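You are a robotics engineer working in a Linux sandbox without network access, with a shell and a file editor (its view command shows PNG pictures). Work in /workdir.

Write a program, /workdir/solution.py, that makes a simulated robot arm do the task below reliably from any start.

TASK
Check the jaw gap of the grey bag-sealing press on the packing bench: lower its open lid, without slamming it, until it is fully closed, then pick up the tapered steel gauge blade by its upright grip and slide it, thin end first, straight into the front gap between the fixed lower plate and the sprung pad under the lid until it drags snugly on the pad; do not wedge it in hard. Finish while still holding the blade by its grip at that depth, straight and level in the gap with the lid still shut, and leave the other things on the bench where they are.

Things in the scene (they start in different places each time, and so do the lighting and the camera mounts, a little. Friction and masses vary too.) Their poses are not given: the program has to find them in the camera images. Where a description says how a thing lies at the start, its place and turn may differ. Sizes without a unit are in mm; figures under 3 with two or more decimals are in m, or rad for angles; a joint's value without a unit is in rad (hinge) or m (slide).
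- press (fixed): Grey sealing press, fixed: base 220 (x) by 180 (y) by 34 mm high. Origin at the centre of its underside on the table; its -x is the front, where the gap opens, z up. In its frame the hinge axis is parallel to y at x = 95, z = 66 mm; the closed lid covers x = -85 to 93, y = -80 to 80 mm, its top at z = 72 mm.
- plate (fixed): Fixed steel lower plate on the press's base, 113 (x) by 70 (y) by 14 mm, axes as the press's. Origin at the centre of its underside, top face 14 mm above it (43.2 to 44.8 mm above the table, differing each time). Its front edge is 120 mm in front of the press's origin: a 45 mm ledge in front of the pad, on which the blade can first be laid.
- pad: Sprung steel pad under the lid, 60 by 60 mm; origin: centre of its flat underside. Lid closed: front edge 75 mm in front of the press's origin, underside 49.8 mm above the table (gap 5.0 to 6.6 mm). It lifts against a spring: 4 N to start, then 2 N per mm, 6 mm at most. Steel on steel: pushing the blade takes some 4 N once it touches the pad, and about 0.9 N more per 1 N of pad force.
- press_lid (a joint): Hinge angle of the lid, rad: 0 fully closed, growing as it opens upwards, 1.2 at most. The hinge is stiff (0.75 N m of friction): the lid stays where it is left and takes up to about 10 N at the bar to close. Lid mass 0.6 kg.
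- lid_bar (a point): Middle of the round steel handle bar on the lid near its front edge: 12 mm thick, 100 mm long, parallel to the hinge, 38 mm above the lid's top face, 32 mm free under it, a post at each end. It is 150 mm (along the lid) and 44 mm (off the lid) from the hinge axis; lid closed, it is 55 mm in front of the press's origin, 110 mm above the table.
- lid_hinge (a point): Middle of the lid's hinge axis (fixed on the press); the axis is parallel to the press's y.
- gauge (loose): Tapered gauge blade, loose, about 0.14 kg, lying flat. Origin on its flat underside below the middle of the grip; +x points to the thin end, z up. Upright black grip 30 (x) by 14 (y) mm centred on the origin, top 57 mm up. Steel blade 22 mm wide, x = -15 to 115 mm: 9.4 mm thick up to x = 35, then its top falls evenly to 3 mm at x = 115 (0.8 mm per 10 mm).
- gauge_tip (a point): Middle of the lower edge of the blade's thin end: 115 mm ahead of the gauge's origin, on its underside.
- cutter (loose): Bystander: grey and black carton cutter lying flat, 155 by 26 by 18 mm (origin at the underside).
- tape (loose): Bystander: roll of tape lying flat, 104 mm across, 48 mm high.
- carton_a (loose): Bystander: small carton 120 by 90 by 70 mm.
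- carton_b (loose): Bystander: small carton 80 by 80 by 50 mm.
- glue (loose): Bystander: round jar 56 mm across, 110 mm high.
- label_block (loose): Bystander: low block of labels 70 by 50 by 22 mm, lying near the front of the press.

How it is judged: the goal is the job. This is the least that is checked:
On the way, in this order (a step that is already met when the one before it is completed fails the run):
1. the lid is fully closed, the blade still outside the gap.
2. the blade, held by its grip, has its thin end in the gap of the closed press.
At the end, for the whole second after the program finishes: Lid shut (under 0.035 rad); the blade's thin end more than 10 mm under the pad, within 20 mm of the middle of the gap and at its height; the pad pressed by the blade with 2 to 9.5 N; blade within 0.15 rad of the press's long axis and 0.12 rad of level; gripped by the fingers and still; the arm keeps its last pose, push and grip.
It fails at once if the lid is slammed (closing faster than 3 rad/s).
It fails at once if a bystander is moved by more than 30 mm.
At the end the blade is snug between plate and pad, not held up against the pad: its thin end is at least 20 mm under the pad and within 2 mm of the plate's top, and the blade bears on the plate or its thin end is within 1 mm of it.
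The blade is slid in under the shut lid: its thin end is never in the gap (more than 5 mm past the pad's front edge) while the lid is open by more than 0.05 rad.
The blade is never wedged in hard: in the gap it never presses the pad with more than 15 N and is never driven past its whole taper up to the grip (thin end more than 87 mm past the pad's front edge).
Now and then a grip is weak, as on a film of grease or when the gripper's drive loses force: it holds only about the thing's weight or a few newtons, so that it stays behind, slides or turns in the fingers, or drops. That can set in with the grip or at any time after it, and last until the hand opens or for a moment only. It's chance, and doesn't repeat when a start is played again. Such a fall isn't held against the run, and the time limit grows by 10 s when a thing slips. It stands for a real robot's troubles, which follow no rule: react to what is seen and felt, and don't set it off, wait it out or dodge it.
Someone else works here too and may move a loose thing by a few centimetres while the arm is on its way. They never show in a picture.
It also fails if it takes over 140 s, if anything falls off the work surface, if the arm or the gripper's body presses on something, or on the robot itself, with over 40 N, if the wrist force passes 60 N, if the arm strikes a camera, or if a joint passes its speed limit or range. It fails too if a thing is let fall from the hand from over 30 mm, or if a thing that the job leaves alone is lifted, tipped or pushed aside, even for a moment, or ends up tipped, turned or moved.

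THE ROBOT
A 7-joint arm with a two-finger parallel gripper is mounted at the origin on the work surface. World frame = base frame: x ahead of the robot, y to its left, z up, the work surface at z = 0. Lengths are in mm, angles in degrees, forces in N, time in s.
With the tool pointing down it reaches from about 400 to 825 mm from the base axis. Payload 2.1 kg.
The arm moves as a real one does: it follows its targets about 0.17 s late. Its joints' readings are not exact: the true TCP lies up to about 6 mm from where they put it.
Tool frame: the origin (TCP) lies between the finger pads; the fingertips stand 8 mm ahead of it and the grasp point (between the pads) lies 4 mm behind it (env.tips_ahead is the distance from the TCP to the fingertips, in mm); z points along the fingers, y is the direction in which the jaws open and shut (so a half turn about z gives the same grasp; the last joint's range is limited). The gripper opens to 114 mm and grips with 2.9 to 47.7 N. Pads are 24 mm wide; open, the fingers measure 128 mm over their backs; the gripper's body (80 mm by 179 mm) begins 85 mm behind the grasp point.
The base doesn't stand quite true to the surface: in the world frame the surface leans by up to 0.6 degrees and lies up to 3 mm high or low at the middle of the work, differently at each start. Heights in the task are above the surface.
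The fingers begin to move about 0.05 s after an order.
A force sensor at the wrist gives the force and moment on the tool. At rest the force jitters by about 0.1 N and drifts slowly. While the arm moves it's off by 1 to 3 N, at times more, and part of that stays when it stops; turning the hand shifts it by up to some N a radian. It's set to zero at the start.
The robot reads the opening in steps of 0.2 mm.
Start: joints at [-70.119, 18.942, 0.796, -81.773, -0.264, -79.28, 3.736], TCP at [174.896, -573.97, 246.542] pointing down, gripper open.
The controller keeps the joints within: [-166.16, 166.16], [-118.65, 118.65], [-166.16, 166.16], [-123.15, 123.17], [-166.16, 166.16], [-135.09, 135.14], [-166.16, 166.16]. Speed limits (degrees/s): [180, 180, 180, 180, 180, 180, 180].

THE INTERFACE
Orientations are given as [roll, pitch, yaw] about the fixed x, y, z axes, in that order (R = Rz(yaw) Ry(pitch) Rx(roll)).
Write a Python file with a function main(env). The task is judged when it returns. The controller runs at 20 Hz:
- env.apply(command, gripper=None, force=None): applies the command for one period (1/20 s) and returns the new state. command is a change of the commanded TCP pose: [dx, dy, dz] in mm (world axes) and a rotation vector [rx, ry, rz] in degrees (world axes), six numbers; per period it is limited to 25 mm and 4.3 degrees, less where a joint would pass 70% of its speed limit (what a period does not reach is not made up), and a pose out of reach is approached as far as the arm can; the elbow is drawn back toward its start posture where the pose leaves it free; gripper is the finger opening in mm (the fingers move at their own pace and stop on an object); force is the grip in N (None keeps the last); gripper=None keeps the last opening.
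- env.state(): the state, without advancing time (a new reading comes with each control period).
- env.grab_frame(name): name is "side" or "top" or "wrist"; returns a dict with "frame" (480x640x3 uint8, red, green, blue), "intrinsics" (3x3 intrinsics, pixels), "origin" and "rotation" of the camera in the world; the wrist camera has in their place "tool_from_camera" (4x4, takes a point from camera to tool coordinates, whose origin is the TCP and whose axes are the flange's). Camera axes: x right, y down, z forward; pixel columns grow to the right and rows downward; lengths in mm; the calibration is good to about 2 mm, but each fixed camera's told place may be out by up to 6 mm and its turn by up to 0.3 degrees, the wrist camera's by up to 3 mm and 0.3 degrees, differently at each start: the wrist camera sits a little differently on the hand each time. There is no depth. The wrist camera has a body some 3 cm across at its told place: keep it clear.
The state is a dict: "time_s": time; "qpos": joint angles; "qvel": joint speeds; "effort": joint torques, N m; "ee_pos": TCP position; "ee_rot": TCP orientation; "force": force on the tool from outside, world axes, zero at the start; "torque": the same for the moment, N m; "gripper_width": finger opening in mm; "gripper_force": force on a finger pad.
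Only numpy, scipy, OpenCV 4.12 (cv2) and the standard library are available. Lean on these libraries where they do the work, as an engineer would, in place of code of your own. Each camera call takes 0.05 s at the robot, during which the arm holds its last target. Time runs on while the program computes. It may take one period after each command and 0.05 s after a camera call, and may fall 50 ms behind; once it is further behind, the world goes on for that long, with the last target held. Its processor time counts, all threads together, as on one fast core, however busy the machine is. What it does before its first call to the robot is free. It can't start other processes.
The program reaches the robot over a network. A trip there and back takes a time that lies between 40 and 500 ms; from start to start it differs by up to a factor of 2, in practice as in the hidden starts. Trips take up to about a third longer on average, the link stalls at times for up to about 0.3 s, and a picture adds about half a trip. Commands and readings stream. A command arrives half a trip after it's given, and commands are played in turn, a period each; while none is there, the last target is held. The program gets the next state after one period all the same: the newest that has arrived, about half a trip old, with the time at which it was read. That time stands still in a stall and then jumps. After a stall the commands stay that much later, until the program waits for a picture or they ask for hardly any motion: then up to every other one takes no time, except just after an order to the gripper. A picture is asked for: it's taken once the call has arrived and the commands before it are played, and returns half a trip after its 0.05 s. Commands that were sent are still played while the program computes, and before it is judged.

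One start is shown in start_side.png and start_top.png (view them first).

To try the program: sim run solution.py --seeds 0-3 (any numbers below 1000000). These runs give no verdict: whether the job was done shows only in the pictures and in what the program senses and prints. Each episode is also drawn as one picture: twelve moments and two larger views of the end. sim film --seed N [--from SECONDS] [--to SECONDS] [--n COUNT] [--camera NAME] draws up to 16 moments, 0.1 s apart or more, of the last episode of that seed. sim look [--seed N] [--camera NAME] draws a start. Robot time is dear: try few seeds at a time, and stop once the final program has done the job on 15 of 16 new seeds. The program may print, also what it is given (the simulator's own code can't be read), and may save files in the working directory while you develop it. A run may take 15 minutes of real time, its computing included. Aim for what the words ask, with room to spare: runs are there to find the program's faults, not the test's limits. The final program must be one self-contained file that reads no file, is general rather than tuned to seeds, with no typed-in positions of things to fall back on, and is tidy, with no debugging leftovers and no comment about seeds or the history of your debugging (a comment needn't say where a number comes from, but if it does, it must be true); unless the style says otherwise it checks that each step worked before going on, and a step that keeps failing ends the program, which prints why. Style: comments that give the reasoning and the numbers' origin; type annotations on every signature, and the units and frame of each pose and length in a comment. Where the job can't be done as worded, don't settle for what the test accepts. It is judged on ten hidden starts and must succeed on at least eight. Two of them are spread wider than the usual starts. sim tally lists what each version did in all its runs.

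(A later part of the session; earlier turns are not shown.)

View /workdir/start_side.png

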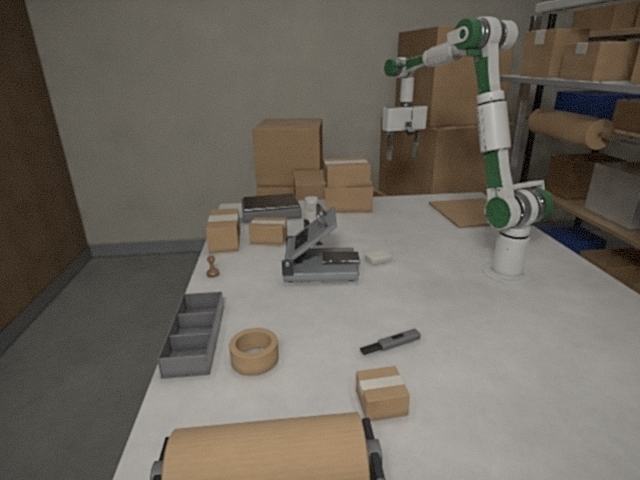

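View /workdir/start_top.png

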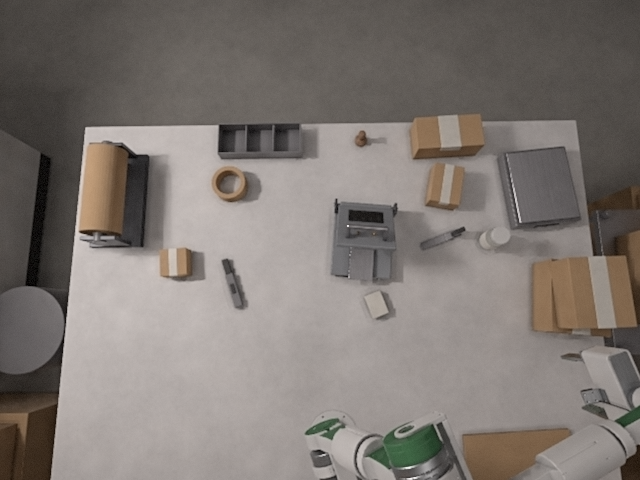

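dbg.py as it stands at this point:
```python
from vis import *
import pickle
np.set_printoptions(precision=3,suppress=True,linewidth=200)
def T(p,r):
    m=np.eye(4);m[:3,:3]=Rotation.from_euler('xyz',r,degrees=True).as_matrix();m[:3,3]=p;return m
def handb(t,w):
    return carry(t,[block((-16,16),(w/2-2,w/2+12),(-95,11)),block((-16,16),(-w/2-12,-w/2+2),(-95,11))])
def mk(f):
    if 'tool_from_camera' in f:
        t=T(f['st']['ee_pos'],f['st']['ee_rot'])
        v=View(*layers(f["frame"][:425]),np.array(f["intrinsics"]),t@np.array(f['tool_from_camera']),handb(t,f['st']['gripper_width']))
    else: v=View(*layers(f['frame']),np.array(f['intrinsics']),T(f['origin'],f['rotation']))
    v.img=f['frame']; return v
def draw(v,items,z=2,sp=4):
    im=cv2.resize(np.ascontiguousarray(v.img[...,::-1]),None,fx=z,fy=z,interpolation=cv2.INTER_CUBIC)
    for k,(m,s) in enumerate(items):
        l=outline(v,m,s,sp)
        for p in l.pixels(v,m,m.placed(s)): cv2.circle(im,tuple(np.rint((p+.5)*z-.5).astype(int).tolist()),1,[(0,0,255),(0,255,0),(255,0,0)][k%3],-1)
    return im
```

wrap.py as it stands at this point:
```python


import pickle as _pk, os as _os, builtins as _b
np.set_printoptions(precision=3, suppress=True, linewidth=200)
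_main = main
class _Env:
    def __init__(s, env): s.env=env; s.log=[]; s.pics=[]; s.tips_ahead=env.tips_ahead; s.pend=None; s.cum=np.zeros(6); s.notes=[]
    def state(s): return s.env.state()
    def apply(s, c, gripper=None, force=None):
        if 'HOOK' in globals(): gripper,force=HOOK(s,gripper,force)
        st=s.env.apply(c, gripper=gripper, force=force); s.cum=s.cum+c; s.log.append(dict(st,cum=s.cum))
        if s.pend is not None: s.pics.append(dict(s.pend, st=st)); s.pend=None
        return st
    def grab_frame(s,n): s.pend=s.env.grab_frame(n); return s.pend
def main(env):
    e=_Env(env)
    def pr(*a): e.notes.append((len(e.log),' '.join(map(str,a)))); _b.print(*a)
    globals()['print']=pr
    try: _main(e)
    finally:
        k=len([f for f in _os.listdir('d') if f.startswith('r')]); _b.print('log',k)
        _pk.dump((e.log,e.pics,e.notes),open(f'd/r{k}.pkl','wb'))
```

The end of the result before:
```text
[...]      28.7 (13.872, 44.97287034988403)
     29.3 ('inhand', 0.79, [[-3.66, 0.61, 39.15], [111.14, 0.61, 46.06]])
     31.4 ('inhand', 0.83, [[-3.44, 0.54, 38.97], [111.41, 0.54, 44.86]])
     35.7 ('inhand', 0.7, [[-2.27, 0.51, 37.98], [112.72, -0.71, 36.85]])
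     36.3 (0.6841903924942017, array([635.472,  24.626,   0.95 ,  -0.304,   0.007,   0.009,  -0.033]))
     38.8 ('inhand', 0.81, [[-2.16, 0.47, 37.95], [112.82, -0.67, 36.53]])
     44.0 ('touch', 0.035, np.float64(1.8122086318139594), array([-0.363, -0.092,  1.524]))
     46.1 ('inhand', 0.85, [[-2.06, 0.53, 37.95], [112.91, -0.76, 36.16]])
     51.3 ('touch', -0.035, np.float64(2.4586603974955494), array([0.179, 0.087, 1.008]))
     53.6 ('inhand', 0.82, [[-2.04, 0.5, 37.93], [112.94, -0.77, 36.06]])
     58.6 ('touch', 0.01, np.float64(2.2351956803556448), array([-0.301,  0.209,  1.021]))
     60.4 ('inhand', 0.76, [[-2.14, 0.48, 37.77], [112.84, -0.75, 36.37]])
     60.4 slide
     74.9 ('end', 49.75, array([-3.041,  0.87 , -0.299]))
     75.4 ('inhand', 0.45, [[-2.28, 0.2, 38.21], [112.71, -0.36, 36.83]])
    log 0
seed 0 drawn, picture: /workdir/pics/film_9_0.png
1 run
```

View /workdir/pics/film_9_0.png

```bash
cd /workdir; cat > plot.py <<'E'
from dbg import *
import sys
def load(k): return pickle.load(open(f'd/r{k}.pkl','rb'))
def plot(k,t0,t1,out='m2.png'):
    l,p,n=load(k); tt=np.array([s['time_s'] for s in l]); idx=np.nonzero((tt>=t0)&(tt<=t1))[0]; L=[l[i] for i in idx]; t=tt[idx]
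    F=[];Q=[]
    for s in L:
        y=np.radians(s['ee_rot'][2]);R=pose((0,0,0),y)[:3,:3];F.append(s['force']@R);Q.append(s['torque']@R*1000)
    F=np.array(F);Q=np.array(Q);P=np.array([s['ee_pos'] for s in L]);C=np.array([s['cum'][:3] for s in L]);C=C+(l[len(l)//3]['ee_pos']*0)
    off=np.median(np.array([s['ee_pos']-s['cum'][:3] for s in l]),0);C=C+off
    rows=[('F xyz',F),('Ty about tcp',np.c_[Q[:,1]+222*F[:,0]]),('z,cmd',np.c_[P[:,2],C[:,2]]),('x along',np.c_[P@R[:,0],C@R[:,0]]),('pitch',np.array([[s['ee_rot'][1]] for s in L]))]
    W=1800;H=260;im=np.full((H*len(rows),W,3),255,np.uint8)
    for r,(name,A) in enumerate(rows):
        lo,hi=A.min(),A.max()+1e-6;st=10**np.floor(np.log10((hi-lo)/2));st*=2 if (hi-lo)/st>10 else 1
        Y=lambda v:(r*H+H-10-(v-lo)/(hi-lo)*(H-20))
        for g in np.arange(np.ceil(lo/st)*st,hi,st): cv2.line(im,(0,int(Y(g))),(W,int(Y(g))),(225,225,225));cv2.putText(im,f'{g:.4g}',(0,int(Y(g))),0,.4,(0,0,0))
        for c in range(A.shape[1]): cv2.polylines(im,[np.c_[(t-t0)/(t1-t0)*W,Y(A[:,c])].astype(np.int32)],0,[(0,0,220),(0,160,0),(220,0,0)][c],1,cv2.LINE_AA)
        cv2.putText(im,name,(60,r*H+20),0,.6,(0,0,0));im[r*H]=0
    for g in range(int(t0)+1,int(t1)+1): x=int((g-t0)/(t1-t0)*(W-1));im[::4,x]=180;cv2.putText(im,str(g),(x,im.shape[0]-2),0,.4,(0,0,0))
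    cv2.imwrite(out,im)
def pics(k,sel=None,out='m.png'):
    l,p,n=load(k); ims=[np.ascontiguousarray(q['frame'][...,::-1]) for q in p]
    for i,(im,q) in enumerate(zip(ims,p)): cv2.putText(im,f"{i} {q['st']['time_s']:.1f}",(5,470),0,.6,(0,255,255))
    if sel: ims=[ims[i] for i in sel]
    while len(ims)%3: ims.append(ims[0]*0)
    cv2.imwrite(out,np.vstack([np.hstack(ims[i:i+3]) for i in range(0,len(ims),3)]))
E
python3 -c "
from plot import *
pics(0,[1,2,3,4,5,6,7,8,10,11,13,14]);plot(0,38,76);plot(0,8,20,'m1.png')"
```

View /workdir/m.png

View /workdir/m2.png

View /workdir/m1.png

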